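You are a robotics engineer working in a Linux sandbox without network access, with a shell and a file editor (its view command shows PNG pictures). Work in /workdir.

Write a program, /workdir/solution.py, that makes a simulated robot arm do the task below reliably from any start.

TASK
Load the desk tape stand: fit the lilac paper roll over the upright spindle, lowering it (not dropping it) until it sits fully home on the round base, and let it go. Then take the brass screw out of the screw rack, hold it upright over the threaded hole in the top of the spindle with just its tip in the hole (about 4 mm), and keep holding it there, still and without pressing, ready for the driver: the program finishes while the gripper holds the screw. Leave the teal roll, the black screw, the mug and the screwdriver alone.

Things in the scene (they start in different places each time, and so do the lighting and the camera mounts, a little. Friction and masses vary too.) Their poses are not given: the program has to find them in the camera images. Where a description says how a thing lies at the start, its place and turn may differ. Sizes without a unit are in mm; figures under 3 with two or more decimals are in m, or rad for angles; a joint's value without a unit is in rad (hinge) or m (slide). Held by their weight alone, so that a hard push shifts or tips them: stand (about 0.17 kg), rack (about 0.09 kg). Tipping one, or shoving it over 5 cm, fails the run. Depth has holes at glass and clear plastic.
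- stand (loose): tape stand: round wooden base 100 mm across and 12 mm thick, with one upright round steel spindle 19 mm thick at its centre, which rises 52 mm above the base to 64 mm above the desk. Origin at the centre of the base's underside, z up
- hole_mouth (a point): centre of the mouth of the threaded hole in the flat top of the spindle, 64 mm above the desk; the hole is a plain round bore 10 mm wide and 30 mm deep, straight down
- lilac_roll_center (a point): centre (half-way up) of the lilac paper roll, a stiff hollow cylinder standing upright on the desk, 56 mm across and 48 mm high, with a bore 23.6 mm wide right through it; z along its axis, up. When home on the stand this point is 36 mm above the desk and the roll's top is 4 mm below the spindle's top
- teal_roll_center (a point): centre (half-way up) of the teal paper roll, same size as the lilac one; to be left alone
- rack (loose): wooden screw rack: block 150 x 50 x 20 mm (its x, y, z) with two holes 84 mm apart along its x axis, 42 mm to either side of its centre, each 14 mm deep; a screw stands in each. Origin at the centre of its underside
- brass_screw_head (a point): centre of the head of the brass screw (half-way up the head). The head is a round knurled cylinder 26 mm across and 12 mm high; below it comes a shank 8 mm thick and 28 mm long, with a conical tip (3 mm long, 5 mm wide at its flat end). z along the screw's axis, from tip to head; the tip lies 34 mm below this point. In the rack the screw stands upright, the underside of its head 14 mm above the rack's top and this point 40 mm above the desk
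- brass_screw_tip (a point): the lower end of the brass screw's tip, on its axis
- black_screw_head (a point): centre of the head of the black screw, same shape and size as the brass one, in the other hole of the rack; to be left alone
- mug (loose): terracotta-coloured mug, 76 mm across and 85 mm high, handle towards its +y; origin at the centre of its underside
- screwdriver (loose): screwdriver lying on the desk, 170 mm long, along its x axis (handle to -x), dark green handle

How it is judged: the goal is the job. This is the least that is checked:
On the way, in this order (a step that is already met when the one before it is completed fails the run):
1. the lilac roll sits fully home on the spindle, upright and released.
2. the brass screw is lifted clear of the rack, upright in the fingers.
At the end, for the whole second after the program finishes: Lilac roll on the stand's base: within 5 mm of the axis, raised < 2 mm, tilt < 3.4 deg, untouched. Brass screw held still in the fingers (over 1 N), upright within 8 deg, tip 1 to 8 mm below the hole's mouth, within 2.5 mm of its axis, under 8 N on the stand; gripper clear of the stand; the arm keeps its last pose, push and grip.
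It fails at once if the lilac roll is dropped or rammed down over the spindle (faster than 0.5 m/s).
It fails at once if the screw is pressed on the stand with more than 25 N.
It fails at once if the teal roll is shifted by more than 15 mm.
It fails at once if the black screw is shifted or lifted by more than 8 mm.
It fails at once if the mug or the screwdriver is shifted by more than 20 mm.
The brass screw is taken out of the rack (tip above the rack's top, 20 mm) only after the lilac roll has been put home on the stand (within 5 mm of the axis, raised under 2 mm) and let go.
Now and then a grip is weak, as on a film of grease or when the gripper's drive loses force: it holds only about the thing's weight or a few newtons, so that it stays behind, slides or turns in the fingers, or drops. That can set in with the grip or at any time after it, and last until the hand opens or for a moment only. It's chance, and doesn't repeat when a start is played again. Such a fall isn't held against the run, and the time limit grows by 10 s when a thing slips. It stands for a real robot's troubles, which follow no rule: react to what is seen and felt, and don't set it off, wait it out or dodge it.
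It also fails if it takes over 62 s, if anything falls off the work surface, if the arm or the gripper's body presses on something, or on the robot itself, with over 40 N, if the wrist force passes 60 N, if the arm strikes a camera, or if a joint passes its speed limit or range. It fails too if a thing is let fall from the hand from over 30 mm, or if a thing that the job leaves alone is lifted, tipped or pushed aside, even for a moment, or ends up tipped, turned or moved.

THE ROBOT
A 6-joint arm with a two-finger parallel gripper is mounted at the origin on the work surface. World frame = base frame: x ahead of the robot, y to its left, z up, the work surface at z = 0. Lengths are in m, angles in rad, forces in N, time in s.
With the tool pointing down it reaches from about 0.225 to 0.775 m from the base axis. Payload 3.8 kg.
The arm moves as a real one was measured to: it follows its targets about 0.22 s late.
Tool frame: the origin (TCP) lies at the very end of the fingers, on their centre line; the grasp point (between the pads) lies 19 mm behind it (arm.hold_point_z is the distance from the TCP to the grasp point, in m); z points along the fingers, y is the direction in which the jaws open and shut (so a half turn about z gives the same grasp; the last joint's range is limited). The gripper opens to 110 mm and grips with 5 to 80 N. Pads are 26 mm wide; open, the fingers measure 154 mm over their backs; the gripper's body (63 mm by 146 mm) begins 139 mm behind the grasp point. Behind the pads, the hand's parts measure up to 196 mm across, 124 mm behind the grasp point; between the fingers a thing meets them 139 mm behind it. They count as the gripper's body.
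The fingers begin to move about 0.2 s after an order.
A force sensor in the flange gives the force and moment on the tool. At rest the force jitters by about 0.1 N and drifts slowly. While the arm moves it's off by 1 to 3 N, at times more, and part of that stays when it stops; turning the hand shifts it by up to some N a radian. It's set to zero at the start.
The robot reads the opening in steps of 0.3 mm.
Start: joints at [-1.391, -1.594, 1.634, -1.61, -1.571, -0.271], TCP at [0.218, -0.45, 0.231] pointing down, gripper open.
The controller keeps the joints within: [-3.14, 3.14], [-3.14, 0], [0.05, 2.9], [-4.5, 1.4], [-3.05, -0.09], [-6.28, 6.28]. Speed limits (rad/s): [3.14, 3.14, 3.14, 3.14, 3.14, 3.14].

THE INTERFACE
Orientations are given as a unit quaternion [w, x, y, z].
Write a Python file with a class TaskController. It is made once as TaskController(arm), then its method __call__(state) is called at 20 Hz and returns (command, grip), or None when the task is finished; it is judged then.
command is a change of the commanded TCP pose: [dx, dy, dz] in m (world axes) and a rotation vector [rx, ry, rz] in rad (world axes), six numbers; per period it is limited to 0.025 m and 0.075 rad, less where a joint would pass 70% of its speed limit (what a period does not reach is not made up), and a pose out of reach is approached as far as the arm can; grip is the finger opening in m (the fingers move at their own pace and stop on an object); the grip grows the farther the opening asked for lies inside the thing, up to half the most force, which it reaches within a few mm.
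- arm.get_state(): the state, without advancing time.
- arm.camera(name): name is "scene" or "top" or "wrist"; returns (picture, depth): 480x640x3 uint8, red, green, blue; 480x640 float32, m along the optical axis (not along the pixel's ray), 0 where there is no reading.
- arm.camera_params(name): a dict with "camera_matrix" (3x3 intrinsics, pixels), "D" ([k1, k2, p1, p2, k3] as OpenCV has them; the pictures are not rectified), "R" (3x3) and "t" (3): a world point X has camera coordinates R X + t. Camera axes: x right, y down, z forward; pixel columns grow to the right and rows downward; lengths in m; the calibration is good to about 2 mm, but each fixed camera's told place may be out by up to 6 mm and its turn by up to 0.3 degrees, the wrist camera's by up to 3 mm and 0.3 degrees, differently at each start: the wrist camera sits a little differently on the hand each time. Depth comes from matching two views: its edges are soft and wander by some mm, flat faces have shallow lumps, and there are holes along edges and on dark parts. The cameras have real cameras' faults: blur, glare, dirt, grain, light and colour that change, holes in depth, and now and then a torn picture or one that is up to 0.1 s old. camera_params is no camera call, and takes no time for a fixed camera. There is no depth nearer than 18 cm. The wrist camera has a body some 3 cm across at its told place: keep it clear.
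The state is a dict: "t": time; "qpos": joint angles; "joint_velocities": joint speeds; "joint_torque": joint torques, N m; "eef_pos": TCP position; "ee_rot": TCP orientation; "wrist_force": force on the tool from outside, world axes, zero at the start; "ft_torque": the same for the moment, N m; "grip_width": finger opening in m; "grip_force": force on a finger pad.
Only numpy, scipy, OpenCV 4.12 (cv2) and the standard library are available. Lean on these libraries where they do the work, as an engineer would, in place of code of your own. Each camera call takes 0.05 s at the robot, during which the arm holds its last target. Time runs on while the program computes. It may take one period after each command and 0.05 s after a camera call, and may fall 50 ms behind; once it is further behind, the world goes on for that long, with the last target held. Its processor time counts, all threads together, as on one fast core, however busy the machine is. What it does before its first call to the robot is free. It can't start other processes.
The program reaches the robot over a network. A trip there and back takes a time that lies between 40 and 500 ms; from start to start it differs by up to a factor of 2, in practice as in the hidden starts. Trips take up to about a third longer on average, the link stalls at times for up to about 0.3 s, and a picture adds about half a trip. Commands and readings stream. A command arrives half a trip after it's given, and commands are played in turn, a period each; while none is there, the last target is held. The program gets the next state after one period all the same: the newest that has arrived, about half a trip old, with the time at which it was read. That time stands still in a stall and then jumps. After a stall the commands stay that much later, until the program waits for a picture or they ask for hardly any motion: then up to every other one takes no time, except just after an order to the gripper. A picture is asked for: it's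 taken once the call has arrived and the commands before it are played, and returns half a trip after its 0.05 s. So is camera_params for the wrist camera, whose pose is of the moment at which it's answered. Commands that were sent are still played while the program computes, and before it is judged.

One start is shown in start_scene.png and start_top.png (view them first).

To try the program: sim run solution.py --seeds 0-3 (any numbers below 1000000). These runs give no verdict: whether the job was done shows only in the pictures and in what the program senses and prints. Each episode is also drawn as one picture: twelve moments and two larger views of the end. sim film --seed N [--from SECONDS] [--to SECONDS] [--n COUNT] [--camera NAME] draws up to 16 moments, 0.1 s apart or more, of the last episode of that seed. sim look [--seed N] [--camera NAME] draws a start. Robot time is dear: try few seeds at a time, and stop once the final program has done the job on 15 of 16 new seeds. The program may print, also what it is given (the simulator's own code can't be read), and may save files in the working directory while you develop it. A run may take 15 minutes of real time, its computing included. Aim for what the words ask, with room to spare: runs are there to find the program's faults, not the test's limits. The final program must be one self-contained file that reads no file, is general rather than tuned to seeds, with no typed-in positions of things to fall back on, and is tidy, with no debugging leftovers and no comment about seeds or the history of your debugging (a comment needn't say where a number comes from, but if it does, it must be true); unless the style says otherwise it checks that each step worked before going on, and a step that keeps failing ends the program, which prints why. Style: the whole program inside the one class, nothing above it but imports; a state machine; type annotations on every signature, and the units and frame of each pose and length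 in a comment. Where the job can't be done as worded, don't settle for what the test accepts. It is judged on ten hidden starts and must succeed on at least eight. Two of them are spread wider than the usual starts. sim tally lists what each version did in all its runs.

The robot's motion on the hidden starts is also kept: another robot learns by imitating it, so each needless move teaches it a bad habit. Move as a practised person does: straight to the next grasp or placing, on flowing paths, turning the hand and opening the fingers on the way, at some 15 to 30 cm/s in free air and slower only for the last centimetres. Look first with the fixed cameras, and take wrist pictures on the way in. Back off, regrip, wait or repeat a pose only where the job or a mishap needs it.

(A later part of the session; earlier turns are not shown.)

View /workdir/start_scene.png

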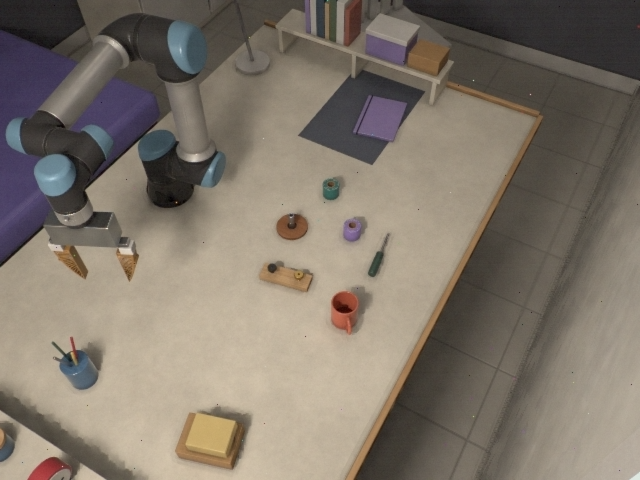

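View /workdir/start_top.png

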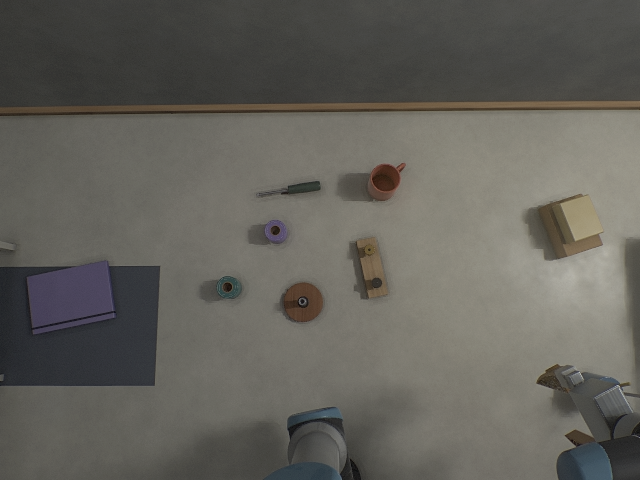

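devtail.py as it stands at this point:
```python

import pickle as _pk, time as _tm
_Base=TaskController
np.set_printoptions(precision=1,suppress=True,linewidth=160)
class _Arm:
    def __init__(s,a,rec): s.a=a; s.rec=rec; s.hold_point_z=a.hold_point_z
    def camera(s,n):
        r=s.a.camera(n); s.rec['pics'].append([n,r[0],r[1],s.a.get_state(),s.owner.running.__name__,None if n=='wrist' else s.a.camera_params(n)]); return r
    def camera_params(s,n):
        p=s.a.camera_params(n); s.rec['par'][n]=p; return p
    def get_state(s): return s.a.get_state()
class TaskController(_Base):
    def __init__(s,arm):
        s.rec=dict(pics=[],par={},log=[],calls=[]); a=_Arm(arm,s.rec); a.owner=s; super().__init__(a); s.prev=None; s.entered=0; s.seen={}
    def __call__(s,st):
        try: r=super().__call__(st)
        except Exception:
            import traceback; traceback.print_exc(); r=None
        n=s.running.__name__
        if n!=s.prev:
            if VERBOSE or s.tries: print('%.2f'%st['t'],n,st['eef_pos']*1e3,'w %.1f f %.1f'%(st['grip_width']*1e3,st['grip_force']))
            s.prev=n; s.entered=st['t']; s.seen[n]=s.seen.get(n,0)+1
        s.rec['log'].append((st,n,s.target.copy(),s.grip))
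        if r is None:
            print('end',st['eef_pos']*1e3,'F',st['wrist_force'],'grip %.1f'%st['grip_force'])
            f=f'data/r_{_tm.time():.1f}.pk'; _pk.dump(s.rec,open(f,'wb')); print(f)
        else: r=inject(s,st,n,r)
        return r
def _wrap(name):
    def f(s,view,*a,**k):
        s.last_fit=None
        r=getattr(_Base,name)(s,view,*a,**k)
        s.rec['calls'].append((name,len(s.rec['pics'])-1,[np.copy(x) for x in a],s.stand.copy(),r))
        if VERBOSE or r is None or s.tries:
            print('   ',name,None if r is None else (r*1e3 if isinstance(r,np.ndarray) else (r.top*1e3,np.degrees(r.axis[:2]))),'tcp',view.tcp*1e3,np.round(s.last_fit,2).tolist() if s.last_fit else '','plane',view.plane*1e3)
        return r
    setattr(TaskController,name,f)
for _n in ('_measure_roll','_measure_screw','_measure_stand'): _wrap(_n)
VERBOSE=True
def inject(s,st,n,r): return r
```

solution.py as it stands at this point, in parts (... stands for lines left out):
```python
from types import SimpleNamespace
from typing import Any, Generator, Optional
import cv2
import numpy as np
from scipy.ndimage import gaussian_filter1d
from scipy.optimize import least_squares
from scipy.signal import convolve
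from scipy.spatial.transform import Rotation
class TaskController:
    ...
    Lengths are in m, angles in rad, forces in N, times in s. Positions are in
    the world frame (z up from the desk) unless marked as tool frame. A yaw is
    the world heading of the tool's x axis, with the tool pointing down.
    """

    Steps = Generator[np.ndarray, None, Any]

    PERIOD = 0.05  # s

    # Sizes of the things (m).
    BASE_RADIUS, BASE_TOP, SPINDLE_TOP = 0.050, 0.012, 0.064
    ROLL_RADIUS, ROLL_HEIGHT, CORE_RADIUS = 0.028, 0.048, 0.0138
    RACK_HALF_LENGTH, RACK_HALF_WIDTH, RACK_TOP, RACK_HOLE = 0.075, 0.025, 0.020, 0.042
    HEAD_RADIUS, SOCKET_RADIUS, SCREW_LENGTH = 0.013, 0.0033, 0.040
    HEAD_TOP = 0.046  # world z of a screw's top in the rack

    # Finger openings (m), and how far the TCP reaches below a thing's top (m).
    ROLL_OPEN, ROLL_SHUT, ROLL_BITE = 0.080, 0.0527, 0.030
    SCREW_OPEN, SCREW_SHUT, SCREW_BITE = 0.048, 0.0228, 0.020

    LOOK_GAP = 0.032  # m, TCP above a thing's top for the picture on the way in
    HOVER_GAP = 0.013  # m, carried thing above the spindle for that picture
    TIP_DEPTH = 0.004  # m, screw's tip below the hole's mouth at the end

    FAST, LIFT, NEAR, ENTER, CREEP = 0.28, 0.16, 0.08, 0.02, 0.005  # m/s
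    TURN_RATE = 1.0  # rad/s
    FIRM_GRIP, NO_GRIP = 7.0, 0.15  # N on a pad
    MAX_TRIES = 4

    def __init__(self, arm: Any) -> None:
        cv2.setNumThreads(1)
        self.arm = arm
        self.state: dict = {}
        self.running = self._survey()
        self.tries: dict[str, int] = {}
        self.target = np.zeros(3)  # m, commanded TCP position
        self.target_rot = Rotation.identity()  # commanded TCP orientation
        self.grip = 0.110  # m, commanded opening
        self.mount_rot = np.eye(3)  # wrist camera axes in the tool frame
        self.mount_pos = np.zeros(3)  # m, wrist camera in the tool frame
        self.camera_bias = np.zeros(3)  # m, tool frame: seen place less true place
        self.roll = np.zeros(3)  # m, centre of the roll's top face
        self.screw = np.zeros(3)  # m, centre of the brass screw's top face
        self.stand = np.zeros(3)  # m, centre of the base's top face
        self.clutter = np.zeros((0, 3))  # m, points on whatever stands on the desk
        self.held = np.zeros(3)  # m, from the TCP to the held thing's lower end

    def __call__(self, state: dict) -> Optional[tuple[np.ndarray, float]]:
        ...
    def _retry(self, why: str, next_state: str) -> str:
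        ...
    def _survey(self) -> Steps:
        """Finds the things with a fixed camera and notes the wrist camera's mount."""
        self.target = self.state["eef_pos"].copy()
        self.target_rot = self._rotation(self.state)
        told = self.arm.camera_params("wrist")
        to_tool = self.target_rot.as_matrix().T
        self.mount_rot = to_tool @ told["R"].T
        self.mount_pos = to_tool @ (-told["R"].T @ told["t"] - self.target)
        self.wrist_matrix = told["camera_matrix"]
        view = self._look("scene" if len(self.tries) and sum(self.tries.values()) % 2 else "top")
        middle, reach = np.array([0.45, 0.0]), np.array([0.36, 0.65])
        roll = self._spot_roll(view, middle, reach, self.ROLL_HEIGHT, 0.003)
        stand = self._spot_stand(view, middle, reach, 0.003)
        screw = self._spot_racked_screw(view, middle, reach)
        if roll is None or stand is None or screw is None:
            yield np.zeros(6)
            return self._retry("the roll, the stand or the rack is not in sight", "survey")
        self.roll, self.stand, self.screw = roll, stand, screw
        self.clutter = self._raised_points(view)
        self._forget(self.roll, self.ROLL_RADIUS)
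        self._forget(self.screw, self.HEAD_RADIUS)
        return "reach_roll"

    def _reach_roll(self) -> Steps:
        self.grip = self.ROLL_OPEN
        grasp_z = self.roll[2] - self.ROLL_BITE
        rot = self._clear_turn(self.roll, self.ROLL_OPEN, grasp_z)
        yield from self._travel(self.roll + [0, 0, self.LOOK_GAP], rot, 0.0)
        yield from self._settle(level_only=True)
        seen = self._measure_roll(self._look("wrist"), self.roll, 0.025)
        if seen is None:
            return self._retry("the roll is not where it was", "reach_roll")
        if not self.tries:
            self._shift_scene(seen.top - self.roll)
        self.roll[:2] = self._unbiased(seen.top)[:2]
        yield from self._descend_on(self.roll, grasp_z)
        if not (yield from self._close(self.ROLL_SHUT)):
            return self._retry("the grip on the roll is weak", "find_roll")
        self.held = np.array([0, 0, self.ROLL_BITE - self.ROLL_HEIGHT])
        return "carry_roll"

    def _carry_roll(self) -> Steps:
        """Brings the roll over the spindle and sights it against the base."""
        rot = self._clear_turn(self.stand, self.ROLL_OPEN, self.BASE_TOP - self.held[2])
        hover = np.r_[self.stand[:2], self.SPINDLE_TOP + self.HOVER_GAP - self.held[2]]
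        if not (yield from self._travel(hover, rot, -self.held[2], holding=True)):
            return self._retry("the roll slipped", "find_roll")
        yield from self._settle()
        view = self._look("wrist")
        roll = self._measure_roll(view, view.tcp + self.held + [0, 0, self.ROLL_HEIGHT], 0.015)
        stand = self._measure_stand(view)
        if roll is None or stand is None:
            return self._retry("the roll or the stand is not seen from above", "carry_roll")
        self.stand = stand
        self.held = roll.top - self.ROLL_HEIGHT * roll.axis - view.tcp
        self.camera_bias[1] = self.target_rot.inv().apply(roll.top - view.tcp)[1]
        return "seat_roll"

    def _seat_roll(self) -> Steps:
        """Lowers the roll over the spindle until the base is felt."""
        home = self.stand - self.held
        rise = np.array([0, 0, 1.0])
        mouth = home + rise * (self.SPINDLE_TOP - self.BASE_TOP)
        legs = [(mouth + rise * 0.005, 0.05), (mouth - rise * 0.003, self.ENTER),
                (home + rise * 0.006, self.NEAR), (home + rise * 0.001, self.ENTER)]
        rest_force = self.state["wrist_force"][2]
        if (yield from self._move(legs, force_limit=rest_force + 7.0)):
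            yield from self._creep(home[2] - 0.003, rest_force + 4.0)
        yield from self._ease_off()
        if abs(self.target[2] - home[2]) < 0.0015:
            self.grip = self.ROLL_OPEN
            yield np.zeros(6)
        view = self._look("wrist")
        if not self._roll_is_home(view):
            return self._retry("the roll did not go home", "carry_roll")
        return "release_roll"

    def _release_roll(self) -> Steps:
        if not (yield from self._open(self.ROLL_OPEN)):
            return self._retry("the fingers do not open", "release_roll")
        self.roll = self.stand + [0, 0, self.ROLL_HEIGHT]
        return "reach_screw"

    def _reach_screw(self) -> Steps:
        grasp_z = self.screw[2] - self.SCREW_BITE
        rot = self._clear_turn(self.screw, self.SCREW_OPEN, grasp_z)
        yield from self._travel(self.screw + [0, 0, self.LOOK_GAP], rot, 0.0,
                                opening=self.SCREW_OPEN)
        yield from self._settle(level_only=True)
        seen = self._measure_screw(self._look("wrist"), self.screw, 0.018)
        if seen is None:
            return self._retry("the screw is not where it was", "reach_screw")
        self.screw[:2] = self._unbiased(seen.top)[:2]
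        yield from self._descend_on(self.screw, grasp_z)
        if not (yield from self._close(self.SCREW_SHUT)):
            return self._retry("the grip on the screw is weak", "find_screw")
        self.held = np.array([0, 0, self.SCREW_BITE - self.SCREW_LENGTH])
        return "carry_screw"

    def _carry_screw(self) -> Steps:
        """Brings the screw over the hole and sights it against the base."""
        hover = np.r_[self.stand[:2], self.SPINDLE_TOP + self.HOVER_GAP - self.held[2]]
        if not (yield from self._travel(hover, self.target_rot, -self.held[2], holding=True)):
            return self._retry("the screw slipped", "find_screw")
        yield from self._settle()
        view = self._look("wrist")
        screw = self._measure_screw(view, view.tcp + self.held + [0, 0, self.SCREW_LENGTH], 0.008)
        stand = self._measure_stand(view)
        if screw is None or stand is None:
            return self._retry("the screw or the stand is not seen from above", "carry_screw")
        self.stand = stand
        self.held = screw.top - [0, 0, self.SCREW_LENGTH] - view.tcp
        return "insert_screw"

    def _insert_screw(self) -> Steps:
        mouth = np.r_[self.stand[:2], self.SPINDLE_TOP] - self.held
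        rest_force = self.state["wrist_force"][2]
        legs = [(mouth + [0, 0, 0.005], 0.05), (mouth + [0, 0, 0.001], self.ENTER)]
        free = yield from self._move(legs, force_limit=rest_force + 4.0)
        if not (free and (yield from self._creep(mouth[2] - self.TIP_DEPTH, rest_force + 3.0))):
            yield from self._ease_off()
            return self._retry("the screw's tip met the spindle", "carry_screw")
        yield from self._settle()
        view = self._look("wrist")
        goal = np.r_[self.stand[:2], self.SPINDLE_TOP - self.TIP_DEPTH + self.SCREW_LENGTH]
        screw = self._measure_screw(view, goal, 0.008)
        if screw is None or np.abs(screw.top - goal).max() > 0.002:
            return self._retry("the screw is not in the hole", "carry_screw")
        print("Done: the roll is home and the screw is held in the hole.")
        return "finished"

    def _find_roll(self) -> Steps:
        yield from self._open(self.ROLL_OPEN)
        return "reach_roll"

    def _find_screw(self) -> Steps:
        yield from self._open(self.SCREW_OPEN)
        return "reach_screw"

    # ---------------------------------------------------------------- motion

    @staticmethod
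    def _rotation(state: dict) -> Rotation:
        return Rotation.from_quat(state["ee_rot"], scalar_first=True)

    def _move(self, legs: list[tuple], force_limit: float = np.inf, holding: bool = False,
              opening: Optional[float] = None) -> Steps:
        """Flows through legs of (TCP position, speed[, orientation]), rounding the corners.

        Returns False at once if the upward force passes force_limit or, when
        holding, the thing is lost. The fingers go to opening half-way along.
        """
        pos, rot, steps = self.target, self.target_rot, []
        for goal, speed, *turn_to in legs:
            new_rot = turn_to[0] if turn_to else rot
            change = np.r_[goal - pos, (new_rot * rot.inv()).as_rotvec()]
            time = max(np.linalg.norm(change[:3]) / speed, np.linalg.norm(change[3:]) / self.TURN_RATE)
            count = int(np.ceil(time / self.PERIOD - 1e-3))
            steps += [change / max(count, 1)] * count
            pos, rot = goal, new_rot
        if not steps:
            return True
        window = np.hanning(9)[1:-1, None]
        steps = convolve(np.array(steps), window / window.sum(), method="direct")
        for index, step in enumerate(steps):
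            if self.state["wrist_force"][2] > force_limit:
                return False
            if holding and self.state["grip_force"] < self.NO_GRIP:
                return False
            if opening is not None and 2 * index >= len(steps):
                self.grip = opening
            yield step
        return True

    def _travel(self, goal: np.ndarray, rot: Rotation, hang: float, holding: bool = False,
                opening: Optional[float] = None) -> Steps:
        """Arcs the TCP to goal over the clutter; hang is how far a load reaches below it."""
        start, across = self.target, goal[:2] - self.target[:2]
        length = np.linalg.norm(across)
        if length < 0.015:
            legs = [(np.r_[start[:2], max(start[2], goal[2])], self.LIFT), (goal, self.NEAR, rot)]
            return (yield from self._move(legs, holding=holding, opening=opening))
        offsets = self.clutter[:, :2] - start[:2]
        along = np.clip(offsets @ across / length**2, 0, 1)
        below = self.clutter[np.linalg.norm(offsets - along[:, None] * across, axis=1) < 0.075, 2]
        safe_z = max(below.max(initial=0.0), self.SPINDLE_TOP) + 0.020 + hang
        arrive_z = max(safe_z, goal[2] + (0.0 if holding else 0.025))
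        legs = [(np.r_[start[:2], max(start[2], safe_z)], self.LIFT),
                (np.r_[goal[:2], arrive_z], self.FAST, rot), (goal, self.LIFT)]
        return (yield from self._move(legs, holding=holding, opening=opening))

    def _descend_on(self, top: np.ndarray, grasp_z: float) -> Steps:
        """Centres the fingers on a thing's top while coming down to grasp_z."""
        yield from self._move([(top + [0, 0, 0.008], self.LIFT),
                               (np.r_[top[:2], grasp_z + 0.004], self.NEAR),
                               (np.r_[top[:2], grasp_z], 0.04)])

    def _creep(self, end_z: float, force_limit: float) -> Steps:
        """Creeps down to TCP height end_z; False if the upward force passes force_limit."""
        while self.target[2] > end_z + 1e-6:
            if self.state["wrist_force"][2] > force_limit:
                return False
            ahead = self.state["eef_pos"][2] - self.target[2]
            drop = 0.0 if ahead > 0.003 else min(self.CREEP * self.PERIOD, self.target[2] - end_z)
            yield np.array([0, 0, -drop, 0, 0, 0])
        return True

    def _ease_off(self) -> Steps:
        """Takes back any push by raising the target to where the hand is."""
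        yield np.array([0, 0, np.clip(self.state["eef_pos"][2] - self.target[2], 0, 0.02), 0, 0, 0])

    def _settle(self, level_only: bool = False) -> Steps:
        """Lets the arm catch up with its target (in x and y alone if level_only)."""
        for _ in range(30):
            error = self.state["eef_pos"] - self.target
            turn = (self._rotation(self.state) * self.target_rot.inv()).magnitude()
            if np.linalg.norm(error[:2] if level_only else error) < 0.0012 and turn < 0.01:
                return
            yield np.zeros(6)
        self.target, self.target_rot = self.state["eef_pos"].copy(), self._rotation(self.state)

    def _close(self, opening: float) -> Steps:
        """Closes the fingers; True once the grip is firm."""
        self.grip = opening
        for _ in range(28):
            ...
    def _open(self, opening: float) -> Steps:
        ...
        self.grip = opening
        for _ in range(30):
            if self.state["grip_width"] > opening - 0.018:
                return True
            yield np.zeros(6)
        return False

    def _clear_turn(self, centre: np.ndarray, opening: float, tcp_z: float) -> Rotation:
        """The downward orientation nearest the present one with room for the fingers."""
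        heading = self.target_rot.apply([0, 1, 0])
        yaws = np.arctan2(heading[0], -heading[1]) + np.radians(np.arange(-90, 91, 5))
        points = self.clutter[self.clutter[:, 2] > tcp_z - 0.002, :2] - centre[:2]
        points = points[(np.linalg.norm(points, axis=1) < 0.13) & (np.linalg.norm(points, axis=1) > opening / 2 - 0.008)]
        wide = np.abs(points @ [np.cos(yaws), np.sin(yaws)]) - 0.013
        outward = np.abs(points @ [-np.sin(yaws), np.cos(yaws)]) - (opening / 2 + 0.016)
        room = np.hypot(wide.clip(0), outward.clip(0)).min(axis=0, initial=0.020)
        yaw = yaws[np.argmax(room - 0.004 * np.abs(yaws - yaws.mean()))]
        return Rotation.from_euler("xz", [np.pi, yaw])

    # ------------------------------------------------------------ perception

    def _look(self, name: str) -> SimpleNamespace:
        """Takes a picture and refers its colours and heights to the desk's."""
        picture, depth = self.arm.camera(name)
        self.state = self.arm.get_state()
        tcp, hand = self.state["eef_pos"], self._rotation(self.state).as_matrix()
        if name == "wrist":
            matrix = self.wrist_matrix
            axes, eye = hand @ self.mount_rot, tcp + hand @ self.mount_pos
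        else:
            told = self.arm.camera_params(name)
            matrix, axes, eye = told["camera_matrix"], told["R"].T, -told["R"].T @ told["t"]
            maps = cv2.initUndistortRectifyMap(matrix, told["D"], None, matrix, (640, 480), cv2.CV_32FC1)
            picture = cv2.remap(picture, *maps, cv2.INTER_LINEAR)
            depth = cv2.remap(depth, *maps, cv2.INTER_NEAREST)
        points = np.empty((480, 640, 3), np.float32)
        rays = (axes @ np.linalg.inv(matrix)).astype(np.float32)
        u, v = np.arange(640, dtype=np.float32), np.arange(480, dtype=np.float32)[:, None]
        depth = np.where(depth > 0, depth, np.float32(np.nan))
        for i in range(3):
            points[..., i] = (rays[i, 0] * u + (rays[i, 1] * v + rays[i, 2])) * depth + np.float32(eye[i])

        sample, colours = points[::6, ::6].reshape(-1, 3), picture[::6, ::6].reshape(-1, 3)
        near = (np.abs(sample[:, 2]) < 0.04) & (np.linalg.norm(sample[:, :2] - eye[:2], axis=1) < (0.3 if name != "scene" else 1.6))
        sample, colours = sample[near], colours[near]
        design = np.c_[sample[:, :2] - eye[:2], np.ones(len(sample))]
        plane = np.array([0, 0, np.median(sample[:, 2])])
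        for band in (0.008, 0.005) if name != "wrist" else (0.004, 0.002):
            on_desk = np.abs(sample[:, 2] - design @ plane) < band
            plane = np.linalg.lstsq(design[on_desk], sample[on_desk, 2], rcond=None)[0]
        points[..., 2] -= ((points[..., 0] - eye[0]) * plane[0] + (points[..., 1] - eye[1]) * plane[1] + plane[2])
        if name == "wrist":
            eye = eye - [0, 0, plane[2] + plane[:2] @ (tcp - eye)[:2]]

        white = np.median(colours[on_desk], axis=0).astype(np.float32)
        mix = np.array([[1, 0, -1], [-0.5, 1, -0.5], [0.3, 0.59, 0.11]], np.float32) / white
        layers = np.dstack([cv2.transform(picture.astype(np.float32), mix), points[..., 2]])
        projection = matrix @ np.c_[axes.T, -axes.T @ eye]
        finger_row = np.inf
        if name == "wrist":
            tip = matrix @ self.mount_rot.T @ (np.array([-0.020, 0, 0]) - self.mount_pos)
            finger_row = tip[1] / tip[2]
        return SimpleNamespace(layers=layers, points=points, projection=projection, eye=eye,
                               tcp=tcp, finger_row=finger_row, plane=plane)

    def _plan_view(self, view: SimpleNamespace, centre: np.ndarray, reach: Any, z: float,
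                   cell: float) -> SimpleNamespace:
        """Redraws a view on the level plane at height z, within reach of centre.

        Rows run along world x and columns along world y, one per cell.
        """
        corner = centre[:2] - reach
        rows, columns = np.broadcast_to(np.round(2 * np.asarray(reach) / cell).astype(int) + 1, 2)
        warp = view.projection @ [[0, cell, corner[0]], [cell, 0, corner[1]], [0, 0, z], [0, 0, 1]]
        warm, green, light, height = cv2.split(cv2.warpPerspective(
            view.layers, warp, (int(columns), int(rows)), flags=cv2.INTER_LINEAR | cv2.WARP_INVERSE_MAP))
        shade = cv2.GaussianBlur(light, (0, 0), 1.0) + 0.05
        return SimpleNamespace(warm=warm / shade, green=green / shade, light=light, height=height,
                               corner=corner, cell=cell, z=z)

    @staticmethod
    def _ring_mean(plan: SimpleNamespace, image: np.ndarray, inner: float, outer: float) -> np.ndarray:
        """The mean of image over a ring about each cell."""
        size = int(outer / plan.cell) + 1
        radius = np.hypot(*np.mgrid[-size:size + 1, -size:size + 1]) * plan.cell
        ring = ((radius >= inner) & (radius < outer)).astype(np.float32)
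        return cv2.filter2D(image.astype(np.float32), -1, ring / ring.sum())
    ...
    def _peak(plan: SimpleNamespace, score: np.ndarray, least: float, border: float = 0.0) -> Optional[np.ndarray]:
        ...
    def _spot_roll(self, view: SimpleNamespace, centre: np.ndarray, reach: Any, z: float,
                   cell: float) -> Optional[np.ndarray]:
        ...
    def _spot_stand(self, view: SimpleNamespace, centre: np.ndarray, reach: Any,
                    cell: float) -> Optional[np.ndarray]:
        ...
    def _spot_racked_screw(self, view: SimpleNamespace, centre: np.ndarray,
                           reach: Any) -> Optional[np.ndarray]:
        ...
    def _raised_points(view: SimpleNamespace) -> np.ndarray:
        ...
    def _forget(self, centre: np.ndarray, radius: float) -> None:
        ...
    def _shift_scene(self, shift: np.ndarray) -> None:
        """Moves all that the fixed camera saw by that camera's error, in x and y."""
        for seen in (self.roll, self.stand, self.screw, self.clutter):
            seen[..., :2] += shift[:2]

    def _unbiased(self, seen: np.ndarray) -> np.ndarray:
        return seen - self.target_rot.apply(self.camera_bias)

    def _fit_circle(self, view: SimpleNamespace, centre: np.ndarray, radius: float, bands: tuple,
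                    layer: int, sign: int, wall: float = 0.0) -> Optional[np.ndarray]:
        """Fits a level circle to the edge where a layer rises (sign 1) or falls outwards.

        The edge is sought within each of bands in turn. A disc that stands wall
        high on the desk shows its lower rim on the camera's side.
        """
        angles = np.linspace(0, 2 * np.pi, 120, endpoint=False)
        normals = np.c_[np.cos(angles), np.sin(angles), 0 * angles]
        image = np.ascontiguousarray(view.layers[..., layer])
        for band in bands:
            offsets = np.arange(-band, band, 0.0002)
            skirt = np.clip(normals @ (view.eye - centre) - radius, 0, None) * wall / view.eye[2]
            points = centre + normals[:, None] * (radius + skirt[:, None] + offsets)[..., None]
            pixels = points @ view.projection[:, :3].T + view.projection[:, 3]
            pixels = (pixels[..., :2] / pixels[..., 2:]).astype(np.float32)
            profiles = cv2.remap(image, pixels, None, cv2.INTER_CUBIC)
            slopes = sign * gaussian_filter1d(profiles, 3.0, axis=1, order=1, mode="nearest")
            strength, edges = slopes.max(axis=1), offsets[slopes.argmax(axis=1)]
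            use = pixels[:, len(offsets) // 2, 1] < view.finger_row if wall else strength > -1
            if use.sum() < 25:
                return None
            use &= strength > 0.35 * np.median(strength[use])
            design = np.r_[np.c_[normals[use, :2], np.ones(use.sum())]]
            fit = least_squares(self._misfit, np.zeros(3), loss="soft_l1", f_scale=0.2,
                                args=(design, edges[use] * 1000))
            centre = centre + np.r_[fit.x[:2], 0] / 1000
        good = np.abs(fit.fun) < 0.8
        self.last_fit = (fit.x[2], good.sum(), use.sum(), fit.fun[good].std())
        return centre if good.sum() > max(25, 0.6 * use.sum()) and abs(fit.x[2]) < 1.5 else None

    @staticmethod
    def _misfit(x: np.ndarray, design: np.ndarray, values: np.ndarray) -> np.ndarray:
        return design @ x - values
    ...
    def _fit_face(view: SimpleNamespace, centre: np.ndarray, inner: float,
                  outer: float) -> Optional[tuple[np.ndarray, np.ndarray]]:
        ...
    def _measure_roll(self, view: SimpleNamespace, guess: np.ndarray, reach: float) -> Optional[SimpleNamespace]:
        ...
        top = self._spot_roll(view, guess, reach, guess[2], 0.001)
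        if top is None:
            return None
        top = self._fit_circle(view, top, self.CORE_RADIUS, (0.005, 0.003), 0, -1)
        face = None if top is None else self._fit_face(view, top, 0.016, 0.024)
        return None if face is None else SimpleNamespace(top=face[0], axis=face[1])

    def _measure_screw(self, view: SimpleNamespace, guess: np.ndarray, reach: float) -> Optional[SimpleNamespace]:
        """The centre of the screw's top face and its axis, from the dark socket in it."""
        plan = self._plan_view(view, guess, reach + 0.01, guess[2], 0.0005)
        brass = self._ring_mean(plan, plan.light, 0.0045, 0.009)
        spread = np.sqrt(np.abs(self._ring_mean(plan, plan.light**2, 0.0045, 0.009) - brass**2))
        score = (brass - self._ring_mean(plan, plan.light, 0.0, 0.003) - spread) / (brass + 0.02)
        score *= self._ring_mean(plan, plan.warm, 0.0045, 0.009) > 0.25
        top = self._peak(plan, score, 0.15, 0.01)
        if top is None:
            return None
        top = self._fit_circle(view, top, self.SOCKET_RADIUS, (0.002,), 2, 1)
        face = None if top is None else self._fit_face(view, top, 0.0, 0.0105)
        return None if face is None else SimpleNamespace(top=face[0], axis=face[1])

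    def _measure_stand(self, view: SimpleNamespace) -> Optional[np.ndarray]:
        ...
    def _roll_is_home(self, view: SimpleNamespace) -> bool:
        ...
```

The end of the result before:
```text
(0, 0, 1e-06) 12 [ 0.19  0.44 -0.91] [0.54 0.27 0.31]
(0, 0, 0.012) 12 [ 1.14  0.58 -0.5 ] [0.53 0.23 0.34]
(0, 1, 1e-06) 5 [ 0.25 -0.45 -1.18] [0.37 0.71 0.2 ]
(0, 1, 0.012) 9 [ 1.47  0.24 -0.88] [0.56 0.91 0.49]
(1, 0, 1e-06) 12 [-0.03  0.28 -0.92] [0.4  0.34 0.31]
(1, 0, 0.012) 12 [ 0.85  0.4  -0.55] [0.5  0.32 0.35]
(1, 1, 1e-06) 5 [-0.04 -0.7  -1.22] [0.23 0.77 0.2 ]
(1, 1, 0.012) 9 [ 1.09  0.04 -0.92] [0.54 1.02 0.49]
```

```bash
cd /workdir; python3 - <<'E'
s=open('solution.py').read()
def sub(a,b):
    global s
    assert s.count(a)==1,a
    s=s.replace(a,b)
def between(a,b,new):
    global s
    i=s.index(a);j=s.index(b,i) if b else len(s)
    s=s[:i]+new+s[j:]
sub("HOVER_GAP = 0.013","HOVER_GAP = 0.022")
sub("""        self.held = np.zeros(3)  # m, from the TCP to the held thing's lower end
""","""        self.held = np.zeros(3)  # m, tool frame: centre of the held thing's lower end
        self.held_axis = np.zeros(3)  # tool frame: from its lower end to its top
        self.stand_rot = Rotation.identity()  # TCP orientation when the hole was seen
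""")
between("    def _reach_roll","    # ---------------------------------------------------------------- motion",'''    def _reach_roll(self) -> Steps:
        """Comes over the roll, sights it and lowers the fingers around it."""
        self.grip = self.ROLL_OPEN
        rot = self._clear_turn(self.roll, self.ROLL_OPEN, self.roll[2] - self.ROLL_BITE)
        yield from self._travel(self.roll + self.LOOK_GAP * self.UP, rot)
        yield from self._settle(level_only=True)
        seen = self._measure_roll(self._look("wrist"), self.roll, 0.025)
        if seen is None or seen.axis[2] < np.cos(0.45):
            return self._retry("the roll is not where it was", "find_roll")
        if not self.sighted:
            self._shift_scene(seen.top - self.roll)
        self.roll = self._unbiased(seen.top)
        yield from self._descend_on(self.roll, self.ROLL_BITE)
        self._note_held(self.roll - self.ROLL_HEIGHT * seen.axis, seen.axis, self.target)
        return "grip_roll"

    def _grip_roll(self) -> Steps:
        if (yield from self._close(self.ROLL_SHUT)):
            return "carry_roll"
        yield from self._open(self.ROLL_OPEN)
        return self._retry("the grip on the roll is weak", "grip_roll")

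    def _carry_roll(self) -> Steps:
        """Brings the roll over the spindle and sights it against the base."""
        rot = self._upright(self._clear_turn(self.stand, self.ROLL_OPEN, self.BASE_TOP + self.held[2]))
        if not (yield from self._hover(rot)):
            return self._retry("the roll slipped out", "find_roll")
        view = self._look("wrist")
        roll = self._measure_roll(view, self._held_top(self.ROLL_HEIGHT), 0.015)
        stand = self._measure_stand(view)
        if roll is None or stand is None:
            return self._retry("the roll or the stand is not seen from above", "carry_roll")
        self.stand = stand
        self._note_held(roll.top - self.ROLL_HEIGHT * roll.axis, roll.axis, view.tcp)
        self.camera_bias[1] = rot.inv().apply(roll.top - view.tcp)[1]
        if roll.axis[2] < np.cos(0.035):
            return self._retry("the roll has turned in the fingers", "carry_roll")
        return "seat_roll"

    def _seat_roll(self) -> Steps:
        """Lowers the roll over the spindle until the base is felt."""
        home = self.stand - self.target_rot.apply(self.held)
        mouth = home + (self.SPINDLE_TOP - self.BASE_TOP) * self.UP
        legs = [(mouth + 0.005 * self.UP, self.NEAR), (mouth - 0.003 * self.UP, self.ENTER),
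                (home + 0.005 * self.UP, self.NEAR), (home + 0.001 * self.UP, self.ENTER)]
        rest_force = self.state["wrist_force"][2]
        if (yield from self._move(legs, force_limit=rest_force + 7.0, holding=True)):
            yield from self._creep(home[2] - 0.003, rest_force + 3.0)
        yield from self._ease_off()
        if abs(self.target[2] - home[2]) < 0.0015:
            self.grip = self.ROLL_OPEN
            yield np.zeros(6)
        if self._confirm_home(self._look("wrist")):
            return "release_roll"
        still_held = self.grip == self.ROLL_SHUT and self.state["grip_force"] > self.NO_GRIP
        return self._retry("the roll did not go home", "carry_roll" if still_held else "find_roll")

    def _release_roll(self) -> Steps:
        if not (yield from self._open(self.ROLL_OPEN)):
            return self._retry("the fingers do not open", "release_roll")
        return "reach_screw"

    def _reach_screw(self) -> Steps:
        """Comes over the screw, sights it and lowers the fingers around its head."""
        rot = self._clear_turn(self.screw, self.SCREW_OPEN, self.screw[2] - self.SCREW_BITE)
        yield from self._travel(self.screw + self.LOOK_GAP * self.UP, rot, opening=self.SCREW_OPEN)
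        yield from self._settle(level_only=True)
        seen = self._measure_screw(self._look("wrist"), self.screw, 0.018)
        if seen is None or seen.axis[2] < np.cos(0.25) or abs(seen.top[2] - self.screw[2]) > 0.01:
            return self._retry("the screw is not where it was", "find_screw")
        self.screw = self._unbiased(seen.top)
        in_spindle = self.screw[2] > self.SPINDLE_TOP
        yield from self._descend_on(self.screw, self.SHORT_BITE if in_spindle else self.SCREW_BITE)
        self._note_held(self.screw - self.SCREW_LENGTH * self.UP, self.UP, self.target)
        return "grip_screw"

    def _grip_screw(self) -> Steps:
        if (yield from self._close(self.SCREW_SHUT)):
            return "carry_screw"
        yield from self._open(self.SCREW_OPEN)
        return self._retry("the grip on the screw is weak", "grip_screw")

    def _carry_screw(self) -> Steps:
        """Brings the screw over the hole and sights it in the fingers."""
        if not (yield from self._hover(self._upright(self.stand_rot))):
            return self._retry("the screw slipped out", "find_screw")
        view = self._look("wrist")
        expected = self._held_top(self.SCREW_LENGTH)
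        screw = self._measure_screw(view, expected, 0.012)
        if screw is None:
            return self._retry("the screw is not seen in the fingers", "carry_screw")
        stand = self._measure_stand(view)
        if stand is not None and np.linalg.norm(stand - self.stand) > 0.002:
            self.stand = stand
        # The small face gives only a rough tilt, which is used once the screw has slipped.
        slipped = abs(screw.top[2] - expected[2]) > 0.002 or screw.axis[2] < np.cos(0.09)
        axis = screw.axis if slipped else self.UP
        self._note_held(screw.top - self.SCREW_LENGTH * axis, axis, view.tcp)
        if axis[2] < np.cos(0.06):
            return self._retry("the screw has turned in the fingers", "carry_screw")
        return "insert_screw"

    def _insert_screw(self) -> Steps:
        """Lowers the tip into the hole, feeling for the spindle's top."""
        mouth = np.r_[self.stand[:2], self.SPINDLE_TOP] - self.target_rot.apply(self.held)
        legs = [(mouth + 0.005 * self.UP, self.NEAR), (mouth + 0.001 * self.UP, self.ENTER)]
        rest_force = self.state["wrist_force"][2]
        if ((yield from self._move(legs, force_limit=rest_force + 4.0, holding=True))
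                and (yield from self._creep(mouth[2] - self.TIP_DEPTH, rest_force + 3.0))):
            return "check_screw"
        yield from self._ease_off()
        return self._retry("the tip did not go into the hole", "carry_screw")

    def _check_screw(self) -> Steps:
        """Ends the job if the screw stands at its depth in a firm grip."""
        yield from self._settle()
        axis = self.target_rot.apply(self.held_axis)
        goal = np.r_[self.stand[:2], self.SPINDLE_TOP - self.TIP_DEPTH] + self.SCREW_LENGTH * axis
        screw = self._measure_screw(self._look("wrist"), goal, 0.012)
        if self.state["grip_force"] < self.NO_GRIP:
            return self._retry("the screw slipped out", "find_screw")
        if screw is None:
            return self._retry("the screw is not seen in the fingers", "check_screw")
        error = screw.top - goal
        if error[2] > 0.002 or np.linalg.norm(error[:2]) > 0.002:
            return self._retry("the tip did not go into the hole", "carry_screw")
        if error[2] < -0.0015 or self.state["grip_force"] < self.SURE_GRIP:
            return self._retry("the screw is loose in the fingers", "park_screw")
        print("Done: the roll is home and the screw is held with its tip in the hole.")
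        return "finished"

    def _park_screw(self) -> Steps:
        """Leaves a loosely held screw in the spindle, to take hold of it afresh."""
        low = np.r_[self.target[:2], self.PARKED_TOP - self.SHORT_BITE + 0.001]
        yield from self._move([(low, self.ENTER)], force_limit=self.state["wrist_force"][2] + 4.0)
        yield from self._settle()
        yield from self._open(self.SCREW_OPEN)
        self.screw = np.r_[self.stand[:2], self.PARKED_TOP]
        return "reach_screw"

    def _find_roll(self) -> Steps:
        """Looks for the roll after it has left the fingers."""
        lost_at = self.state["eef_pos"].copy()
        yield from self._open(self.ROLL_OPEN)
        for view_number in range(2):
            if view_number:
                yield from self._travel(self._lookout(lost_at), self._downward())
            yield from self._settle()
            view = self._look("wrist")
            if self._confirm_home(view):
                return "reach_screw"
            roll = self._spot_roll(view, lost_at, 0.25, self.ROLL_HEIGHT, 0.002)
            if roll is not None and self._measure_roll(view, roll, 0.01) is not None:
                self.roll = roll
                return "reach_roll"
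        return self._retry("the roll is not found standing", "find_roll")

    def _find_screw(self) -> Steps:
        """Looks for the screw after it has left the fingers."""
        lost_at = self.state["eef_pos"].copy()
        yield from self._open(self.ROLL_OPEN)
        for view_number in range(2):
            if view_number:
                yield from self._travel(self._lookout(lost_at), self._downward())
            yield from self._settle()
            view = self._look("wrist")
            for place in (self.screw, np.r_[self.stand[:2], self.PARKED_TOP]):
                seen = self._measure_screw(view, place, 0.008)
                if seen is not None and abs(seen.top[2] - place[2]) < 0.01:
                    self.screw = seen.top
                    return "reach_screw"
        return self._retry("the screw is not found standing", "find_screw")

    def _note_held(self, end: np.ndarray, axis: np.ndarray, tcp: np.ndarray) -> None:
        """Records a held thing's lower end and axis (given in the world) in the tool frame."""
        self.held, self.held_axis = self.target_rot.inv().apply([end - tcp, axis])
        self.held_axis[1] = 0.0  # the flat pads leave it free to turn only about y

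    def _held_top(self, length: float) -> np.ndarray:
        """Where the top of the held thing should be."""
        return self.target + self.target_rot.apply(self.held + length * self.held_axis)

    def _upright(self, downward: Rotation) -> Rotation:
        """A downward orientation, pitched as far as it takes to hold the thing upright."""
        pitch = np.arctan2(self.held_axis[0], -self.held_axis[2])
        return downward * Rotation.from_euler("y", pitch if abs(pitch) > 0.02 else 0.0)

    def _downward(self) -> Rotation:
        """The downward orientation with the jaws' present heading."""
        jaws = self.target_rot.apply([0, 1, 0])
        return Rotation.from_euler("xz", [np.pi, np.arctan2(jaws[0], -jaws[1])])

    def _lookout(self, place: np.ndarray) -> np.ndarray:
        """A TCP position from which the wrist camera sees the desk around place."""
        return np.r_[place[:2], 0.20] + self._downward().apply([0.08, 0, 0])

''')
between("    def _travel","    def _creep",'''    def _travel(self, goal: np.ndarray, rot: Rotation, holding: bool = False,
                opening: Optional[float] = None) -> Steps:
        """Arcs the TCP, and what it is holding, over the clutter to goal."""
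        start, across = self.target, goal[:2] - self.target[:2]
        length = np.linalg.norm(across)
        if length < 0.015:
            legs = [(np.r_[start[:2], max(start[2], goal[2])], self.LIFT), (goal, self.NEAR, rot)]
            return (yield from self._move(legs, holding=holding, opening=opening))
        offsets = self.clutter[:, :2] - start[:2]
        along = np.clip(offsets @ across / length**2, 0, 1)
        below = self.clutter[np.linalg.norm(offsets - along[:, None] * across, axis=1) < 0.075, 2]
        safe_z = max(below.max(initial=0.0), self.SPINDLE_TOP) + self.HOVER_GAP
        safe_z += np.linalg.norm(self.held) if holding else 0.0
        arrive_z = max(safe_z, goal[2] + (0.0 if holding else 0.025))
        legs = [(np.r_[start[:2], max(start[2], safe_z)], self.LIFT),
                (np.r_[goal[:2], arrive_z], self.FAST, rot), (goal, self.LIFT)]
        return (yield from self._move(legs, holding=holding, opening=opening))

    def _hover(self, rot: Rotation) -> Steps:
        """Brings the held thing to rest above the spindle; False if it is lost."""
        goal = np.r_[self.stand[:2], self.SPINDLE_TOP + self.HOVER_GAP] - rot.apply(self.held)
        if (yield from self._travel(goal, rot, holding=True)):
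            yield from self._settle()
        return self.state["grip_force"] > self.NO_GRIP

    def _descend_on(self, top: np.ndarray, bite: float) -> Steps:
        """Centres the fingers on a thing's top while bringing the TCP to bite below it."""
        yield from self._move([(top + 0.008 * self.UP, self.LIFT),
                               (top - (bite - 0.004) * self.UP, self.NEAR), (top - bite * self.UP, 0.04)])

''')
between("    def _clear_turn","    # ------------------------------------------------------------ perception",'''    def _clear_turn(self, centre: np.ndarray, opening: float, tcp_z: float) -> Rotation:
        """The downward orientation nearest the present one with room for the fingers."""
        turns = np.radians(np.arange(-90, 91, 5))
        points = self.clutter[self.clutter[:, 2] > tcp_z - 0.002] - centre
        points = self._downward().inv().apply(points)[:, :2]
        distance = np.linalg.norm(points, axis=1)
        points = points[(distance > opening / 2 - 0.008) & (distance < 0.13)]
        beside = np.abs(points @ [np.cos(turns), np.sin(turns)]) - 0.013
        beyond = np.abs(points @ [-np.sin(turns), np.cos(turns)]) - (opening / 2 + 0.016)
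        room = np.hypot(beside.clip(0), beyond.clip(0)).min(axis=0, initial=0.020)
        return self._downward() * Rotation.from_euler("z", turns[np.argmax(room - 0.004 * np.abs(turns))])

''')
between("        points = np.empty((480","    def _plan_view",'''        depth = np.where(depth > 0, depth, np.float32(np.nan))

        # The desk is the plane z = 0, which corrects the wrist camera's tilt and height.
        sample = self._cloud(depth, axes @ np.linalg.inv(matrix), eye, 6).reshape(-1, 3)
        middle, span = (eye, 0.3) if name == "wrist" else (self.WORK_CENTRE, 0.4)
        near = (np.abs(sample[:, 2]) < 0.04) & (np.linalg.norm(sample[:, :2] - middle[:2], axis=1) < span)
        bands = (0.004, 0.002) if name == "wrist" else (0.008, 0.005)
        plane, on_desk = self._fit_plane(sample[near], eye, bands)
        if name == "wrist":
            axes = Rotation.from_rotvec([-plane[1], plane[0], 0]).as_matrix() @ axes
            eye = eye - plane[2] * self.UP
        points = self._cloud(depth, axes @ np.linalg.inv(matrix), eye, 1)
        if name != "wrist":
            points[..., 2] -= (points[..., :2] - eye[:2]) @ plane[:2] + plane[2]

        white = np.median(picture[::6, ::6].reshape(-1, 3)[near][on_desk], axis=0)
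        mix = np.array([[1, 0, -1], [-0.5, 1, -0.5], [0.3, 0.59, 0.11]]) / white
        layers = np.dstack([cv2.transform(picture.astype(np.float32), mix), points[..., 2]])
        return SimpleNamespace(layers=layers, points=points, eye=eye, tcp=tcp, plane=plane,
                               projection=matrix @ np.c_[axes.T, -axes.T @ eye])

    @staticmethod
    def _cloud(depth: np.ndarray, rays: np.ndarray, eye: np.ndarray, stride: int) -> np.ndarray:
        """The world point at each stride-th pixel; rays takes a pixel to its direction."""
        v, u = (np.float32(axis) for axis in np.ogrid[:480:stride, :640:stride])
        return np.dstack([(ray[0] * u + (ray[1] * v + ray[2])) * depth[::stride, ::stride] + start
                          for ray, start in zip(np.float32(rays), np.float32(eye))])

    @staticmethod
    def _fit_plane(points: np.ndarray, origin: np.ndarray, bands: tuple) -> tuple[np.ndarray, np.ndarray]:
        """Slopes in x and y and height at origin of the main plane, and the points on it."""
        design = np.c_[points[:, :2] - origin[:2], np.ones(len(points))]
        plane = np.array([0, 0, np.median(points[:, 2])])
        for band in bands:
            on_plane = np.abs(points[:, 2] - design @ plane) < band
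            plane = np.linalg.lstsq(design[on_plane], points[on_plane, 2], rcond=None)[0]
        return plane, on_plane

    @staticmethod
    def _pixels(view: SimpleNamespace, points: np.ndarray) -> np.ndarray:
        """Column and row at which world points are seen."""
        pixels = points @ view.projection[:, :3].T + view.projection[:, 3]
        return (pixels[..., :2] / pixels[..., 2:]).astype(np.float32)

''')
sub("""            seen[..., :2] += shift[:2]
""","""            seen[..., :2] += shift[:2]
        self.sighted = True
""")
sub("        self.tries: dict","        self.sighted = False  # whether the fixed camera's error has been taken out\n        self.tries: dict")
between("    def _fit_circle","    @staticmethod\n    def _misfit",'''    def _fit_circle(self, view: SimpleNamespace, centre: np.ndarray, radius: float, bands: tuple,
                    layer: int, sign: int, last_row: float = np.inf) -> Optional[np.ndarray]:
        """Fits a level circle to the edge where a layer rises (sign 1) or falls outwards.

        The edge is sought within each of bands in turn, above last_row of the picture.
        """
        angles = np.linspace(0, 2 * np.pi, 120, endpoint=False)
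        normals = np.c_[np.cos(angles), np.sin(angles), 0 * angles]
        image = np.ascontiguousarray(view.layers[..., layer])
        for band in bands:
            offsets = np.arange(-band, band, 0.0002)
            pixels = self._pixels(view, centre + normals[:, None] * (radius + offsets)[:, None])
            profiles = cv2.remap(image, pixels, None, cv2.INTER_CUBIC)
            slopes = sign * gaussian_filter1d(profiles, 3.0, axis=1, order=1, mode="nearest")
            strength, edges = slopes.max(axis=1), offsets[slopes.argmax(axis=1)]
            use = pixels[:, len(offsets) // 2, 1] < last_row
            if use.sum() < 25:
                return None
            use &= strength > 0.35 * np.median(strength[use])
            # Unknowns in mm: the centre's shift and the radius' growth, which is held near 0.
            design = np.r_[np.c_[normals[use, :2], np.ones(use.sum())], [[0, 0, 1]] * 8]
            fit = least_squares(self._misfit, np.zeros(3), loss="soft_l1", f_scale=0.2,
                                args=(design, np.r_[edges[use] * 1000, np.zeros(8)]))
            centre = centre + np.r_[fit.x[:2], 0] / 1000
        good = np.sum(np.abs(fit.fun[:-8]) < 0.8)
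        self.last_fit = (fit.x[2], good, use.sum(), np.median(np.abs(fit.fun)))
        return centre if good > max(22, 0.5 * use.sum()) and abs(fit.x[2]) < 1.8 else None

''')
between("    @staticmethod\n    def _fit_face","    def _measure_screw",'''    def _fit_face(self, view: SimpleNamespace, centre: Optional[np.ndarray], inner: float,
                  outer: float) -> Optional[SimpleNamespace]:
        """The true centre (top) and the normal (axis) of a ring-shaped face seen at centre."""
        if centre is None:
            return None
        u, v = self._pixels(view, centre).astype(int)
        points = view.points[max(v - 50, 0):v + 50, max(u - 50, 0):u + 50].reshape(-1, 3)
        sight = centre - view.eye
        flat = (points - view.eye) * (sight[2] / (points[:, 2:] - view.eye[2])) - sight
        radius = np.linalg.norm(flat[:, :2], axis=1)
        points = points[(radius > inner) & (radius < outer) & (np.abs(points[:, 2] - centre[2]) < 0.03)]
        if len(points) < 25:
            return None
        plane, _ = self._fit_plane(points, centre, (0.008, 0.003, 0.0025))
        normal = np.r_[-plane[:2], 1]
        top = view.eye + sight * ((np.r_[centre[:2], plane[2]] - view.eye) @ normal) / (sight @ normal)
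        return SimpleNamespace(top=top, axis=normal / np.linalg.norm(normal))

    def _measure_roll(self, view: SimpleNamespace, guess: np.ndarray, reach: float) -> Optional[SimpleNamespace]:
        """The roll's top face, from the rim of its cardboard core."""
        for slide in (0.0, -0.018, 0.018):
            top = self._spot_roll(view, guess, reach, guess[2] + slide, 0.001)
            if top is not None:
                top = self._fit_circle(view, top, self.CORE_RADIUS, (0.005, 0.003), self.WARM, -1)
            face = self._fit_face(view, top, 0.016, 0.024)
            if face is not None:
                return face
        return None

''')
between("        top = self._fit_circle(view, top, self.SOCKET",None,'''        top = self._fit_circle(view, top, self.SOCKET_RADIUS, (0.002,), self.LIGHT, 1)
        return self._fit_face(view, top, 0.0, 0.0105)

    def _measure_stand(self, view: SimpleNamespace) -> Optional[np.ndarray]:
        """The centre of the base's top face, from the part of its rim beyond the fingers."""
        last_row = self._pixels(view, view.tcp + self.target_rot.apply([-0.020, 0, 0]))[1]
        return self._fit_circle(view, self.stand, self.RIM_RADIUS, (0.016, 0.006, 0.004),
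                                self.WARM, -1, last_row)

    def _measure_hole(self, view: SimpleNamespace, guess: np.ndarray) -> Optional[np.ndarray]:
        """The centre of the spindle's top, from the two edges of that bright ring."""
        inner = self._fit_circle(view, guess, self.MOUTH_RADIUS, (0.003, 0.002), self.LIGHT, 1)
        outer = self._fit_circle(view, guess, self.CROWN_RADIUS, (0.003, 0.002), self.LIGHT, -1)
        if inner is None or outer is None or np.linalg.norm(inner - outer) > 0.0012:
            return None
        return (inner + outer) / 2

    def _confirm_home(self, view: SimpleNamespace) -> bool:
        """Whether the roll is seen home on the stand; if so, notes where the hole is."""
        home = self.stand + self.ROLL_HEIGHT * self.UP
        roll = self._measure_roll(view, home, 0.012)
        if (roll is None or abs(roll.top[2] - home[2]) > 0.002 or roll.axis[2] < np.cos(0.06)
                or np.linalg.norm(roll.top[:2] - home[:2]) > 0.012):
            return False
        hole = self._measure_hole(view, np.r_[roll.top[:2], self.SPINDLE_TOP])
        if hole is not None:
            self.stand[:2] = hole[:2]
        self.stand_rot = self._downward()
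        return True
''')
sub("""    PERIOD = 0.05  # s
""","""    PERIOD = 0.05  # s
    UP = np.array([0.0, 0.0, 1.0])
    WARM, GREEN, LIGHT = 0, 1, 2  # a view's colour layers
    WORK_CENTRE, WORK_REACH = np.array([0.45, 0.0]), np.array([0.36, 0.65])  # m, the area searched
""")
sub("        middle, reach = np.array([0.45, 0.0]), np.array([0.36, 0.65])\n","        middle, reach = self.WORK_CENTRE, self.WORK_REACH\n")
sub("""    HEAD_TOP = 0.046  # world z of a screw's top in the rack
""","""    HEAD_TOP, PARKED_TOP = 0.046, 0.076  # world z of a screw's top: in the rack, in the spindle
    RIM_RADIUS, MOUTH_RADIUS, CROWN_RADIUS = 0.0491, 0.0057, 0.0088  # edges as the camera shows them
""")
sub("0.048, 0.0228, 0.020\n","0.048, 0.0228, 0.020\n    SHORT_BITE = 0.0135  # for a screw parked in the spindle, to stay off the roll\n")
sub("FIRM_GRIP, NO_GRIP = 7.0, 0.15","FIRM_GRIP, SURE_GRIP, NO_GRIP = 7.0, 4.0, 0.05")
open('solution.py','w').write(s)
s=open('devtail.py').read()
s=s.replace("'_measure_stand'):","'_measure_stand','_measure_hole'):").replace("VERBOSE=True","VERBOSE=False")
s=s.replace("""            print('end',""","""            c=s.rec['calls'];h=[x[4] for x in c if x[0]=='_measure_hole' and x[4] is not None];b=[x[4] for x in c if x[0]=='_measure_stand' and x[4] is not None];k=[x[4] for x in c if x[0]=='_measure_screw' and x[4] is not None]
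            if h and k: print('base-hole',[(x-h[-1])[:2]*1e3 for x in b],'screw',(k[-1].top-h[-1])*1e3,'tilts',[np.degrees(x.axis[:2]) for x in k])
            print('end',""")
open('devtail.py','w').write(s)
E
cat solution.py devtail.py > dev.py; sim run dev.py --seeds 7-14
```

```text
seed 7: ran (21.62 s, 0.44 s of it while the program computed)
  peaks (forces smoothed over 0.04 s; joint_speed as a share of its limit): {'wrist_N': 9.56, 'joint_speed': 0.34}
  printed:
        _measure_stand None tcp [515.5 159.9 106. ] [-1.6, 30.0, 61.0, 0.91] plane [-2.2  5.3  1.3]
    Done: the roll is home and the screw is held with its tip in the hole.
    base-hole [array([0., 0.])] screw [-0.1 -0.1 36.8] tilts [array([-1.2, -0. ]), array([-0.3,  0.2]), array([ 0.1, -1.5])]
    end [514.5 160.   81.3] F [0.1 0.3 0.1] grip 7.9
    data/r_1799218295.4.pk
seed 8: ran (21.21 s, 0.21 s of it while the program computed)
  peaks (forces smoothed over 0.04 s; joint_speed as a share of its limit): {'wrist_N': 12.24, 'joint_speed': 0.26}
  printed:
    Done: the roll is home and the screw is held with its tip in the hole.
    base-hole [array([0., 0.]), array([-0. ,  0.1])] screw [-0.   0.  36.5] tilts [array([0.1, 0.8]), array([ 1. , -0.1]), array([0.4, 0.2])]
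    end [429.7 188.6  80.9] F [-0.1  0.6  0.3] grip 14.7
    data/r_1799218291.1.pk
seed 9: ran (21.04 s, 0.46 s of it while the program computed)
  peaks (forces smoothed over 0.04 s; joint_speed as a share of its limit): {'wrist_N': 9.19, 'joint_speed': 0.43}
  printed:
    Done: the roll is home and the screw is held with its tip in the hole.
    base-hole [array([0., 0.]), array([-0.1, -0. ])] screw [-0.  -0.  36.8] tilts [array([-1.1,  0. ]), array([0.7, 1.2]), array([0.4, 0.4])]
    end [531.2 -21.4  81.4] F [-1.2 -2.1 -0.7] grip 14.7
    data/r_1799218288.6.pk
seed 10: ran (20.64 s, 0.38 s of it while the program computed)
  peaks (forces smoothed over 0.04 s; joint_speed as a share of its limit): {'wrist_N': 6.59, 'joint_speed': 0.22}
  printed:
    Done: the roll is home and the screw is held with its tip in the hole.
    base-hole [array([0., 0.]), array([-0.2,  0.5])] screw [-0.  -0.  36.6] tilts [array([-0.7, -0.6]), array([0.7, 0.8]), array([-0.8, -0.1])]
    end [641.9  81.8  81.4] F [-0.6 -0.4  0. ] grip 14.7
    data/r_1799218287.7.pk
seed 11: ran (22.35 s, 0.47 s of it while the program computed)
  peaks (forces smoothed over 0.04 s; joint_speed as a share of its limit): {'wrist_N': 9.37, 'joint_speed': 0.32}
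  printed:
    Done: the roll is home and the screw is held with its tip in the hole.
    base-hole [array([0., 0.]), array([-0.5,  0.1])] screw [-0.1  0.  36.7] tilts [array([-0.2, -0.7]), array([0.9, 0.9]), array([ 0.4, -0.6])]
    end [507.  128.6  81.3] F [-0.2 -0.   0.3] grip 14.7
    data/r_1799218337.2.pk
seed 12: ran (20.49 s, 0.33 s of it while the program computed)
  peaks (forces smoothed over 0.04 s; joint_speed as a share of its limit): {'wrist_N': 8.37, 'joint_speed': 0.37}
  printed:
    Done: the roll is home and the screw is held with its tip in the hole.
    base-hole [array([0., 0.]), array([-1. ,  0.5])] screw [ 0.   0.1 36.6] tilts [array([-1.1,  1.5]), array([-0.6, -0.7]), array([-0. ,  0.1])]
    end [551.4  53.1  81.5] F [0.3 2.  0.3] grip 14.7
    data/r_1799218338.0.pk
seed 13: ran (21.5 s, 0.52 s of it while the program computed)
  peaks (forces smoothed over 0.04 s; joint_speed as a share of its limit): {'wrist_N': 6.61, 'joint_speed': 0.23}
  printed:
    Done: the roll is home and the screw is held with its tip in the hole.
    base-hole [array([0., 0.]), array([0.2, 0.7])] screw [-0.1 -0.1 36.9] tilts [array([0.5, 0.6]), array([1.2, 0.2]), array([ 0.9, -0.7])]
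    end [706.1 103.4  81.6] F [0.4 0.8 0.2] grip 14.7
    data/r_1799218334.4.pk
seed 14: ran (20.74 s, 0.33 s of it while the program computed)
  peaks (forces smoothed over 0.04 s; joint_speed as a share of its limit): {'wrist_N': 8.24, 'joint_speed': 0.23}
  printed:
    Done: the roll is home and the screw is held with its tip in the hole.
    base-hole [array([0., 0.]), array([-0.2,  0.7])] screw [-0.1 -0.1 36.6] tilts [array([ 0.7, -1.5]), array([ 0.2, -0.7]), array([1.8, 0.1])]
    end [647.  -58.   81.6] F [ 0.3  0.1 -0.7] grip 14.7
    data/r_1799218339.9.pk
seed 7 drawn, picture: /workdir/pics/film_14_7.png
seed 8 drawn, picture: /workdir/pics/film_14_8.png
seed 9 drawn, picture: /workdir/pics/film_14_9.png
seed 10 drawn, picture: /workdir/pics/film_14_10.png
seed 11 drawn, picture: /workdir/pics/film_14_11.png
seed 12 drawn, picture: /workdir/pics/film_14_12.png
seed 13 drawn, picture: /workdir/pics/film_14_13.png
seed 14 drawn, picture: /workdir/pics/film_14_14.png
8 run
```

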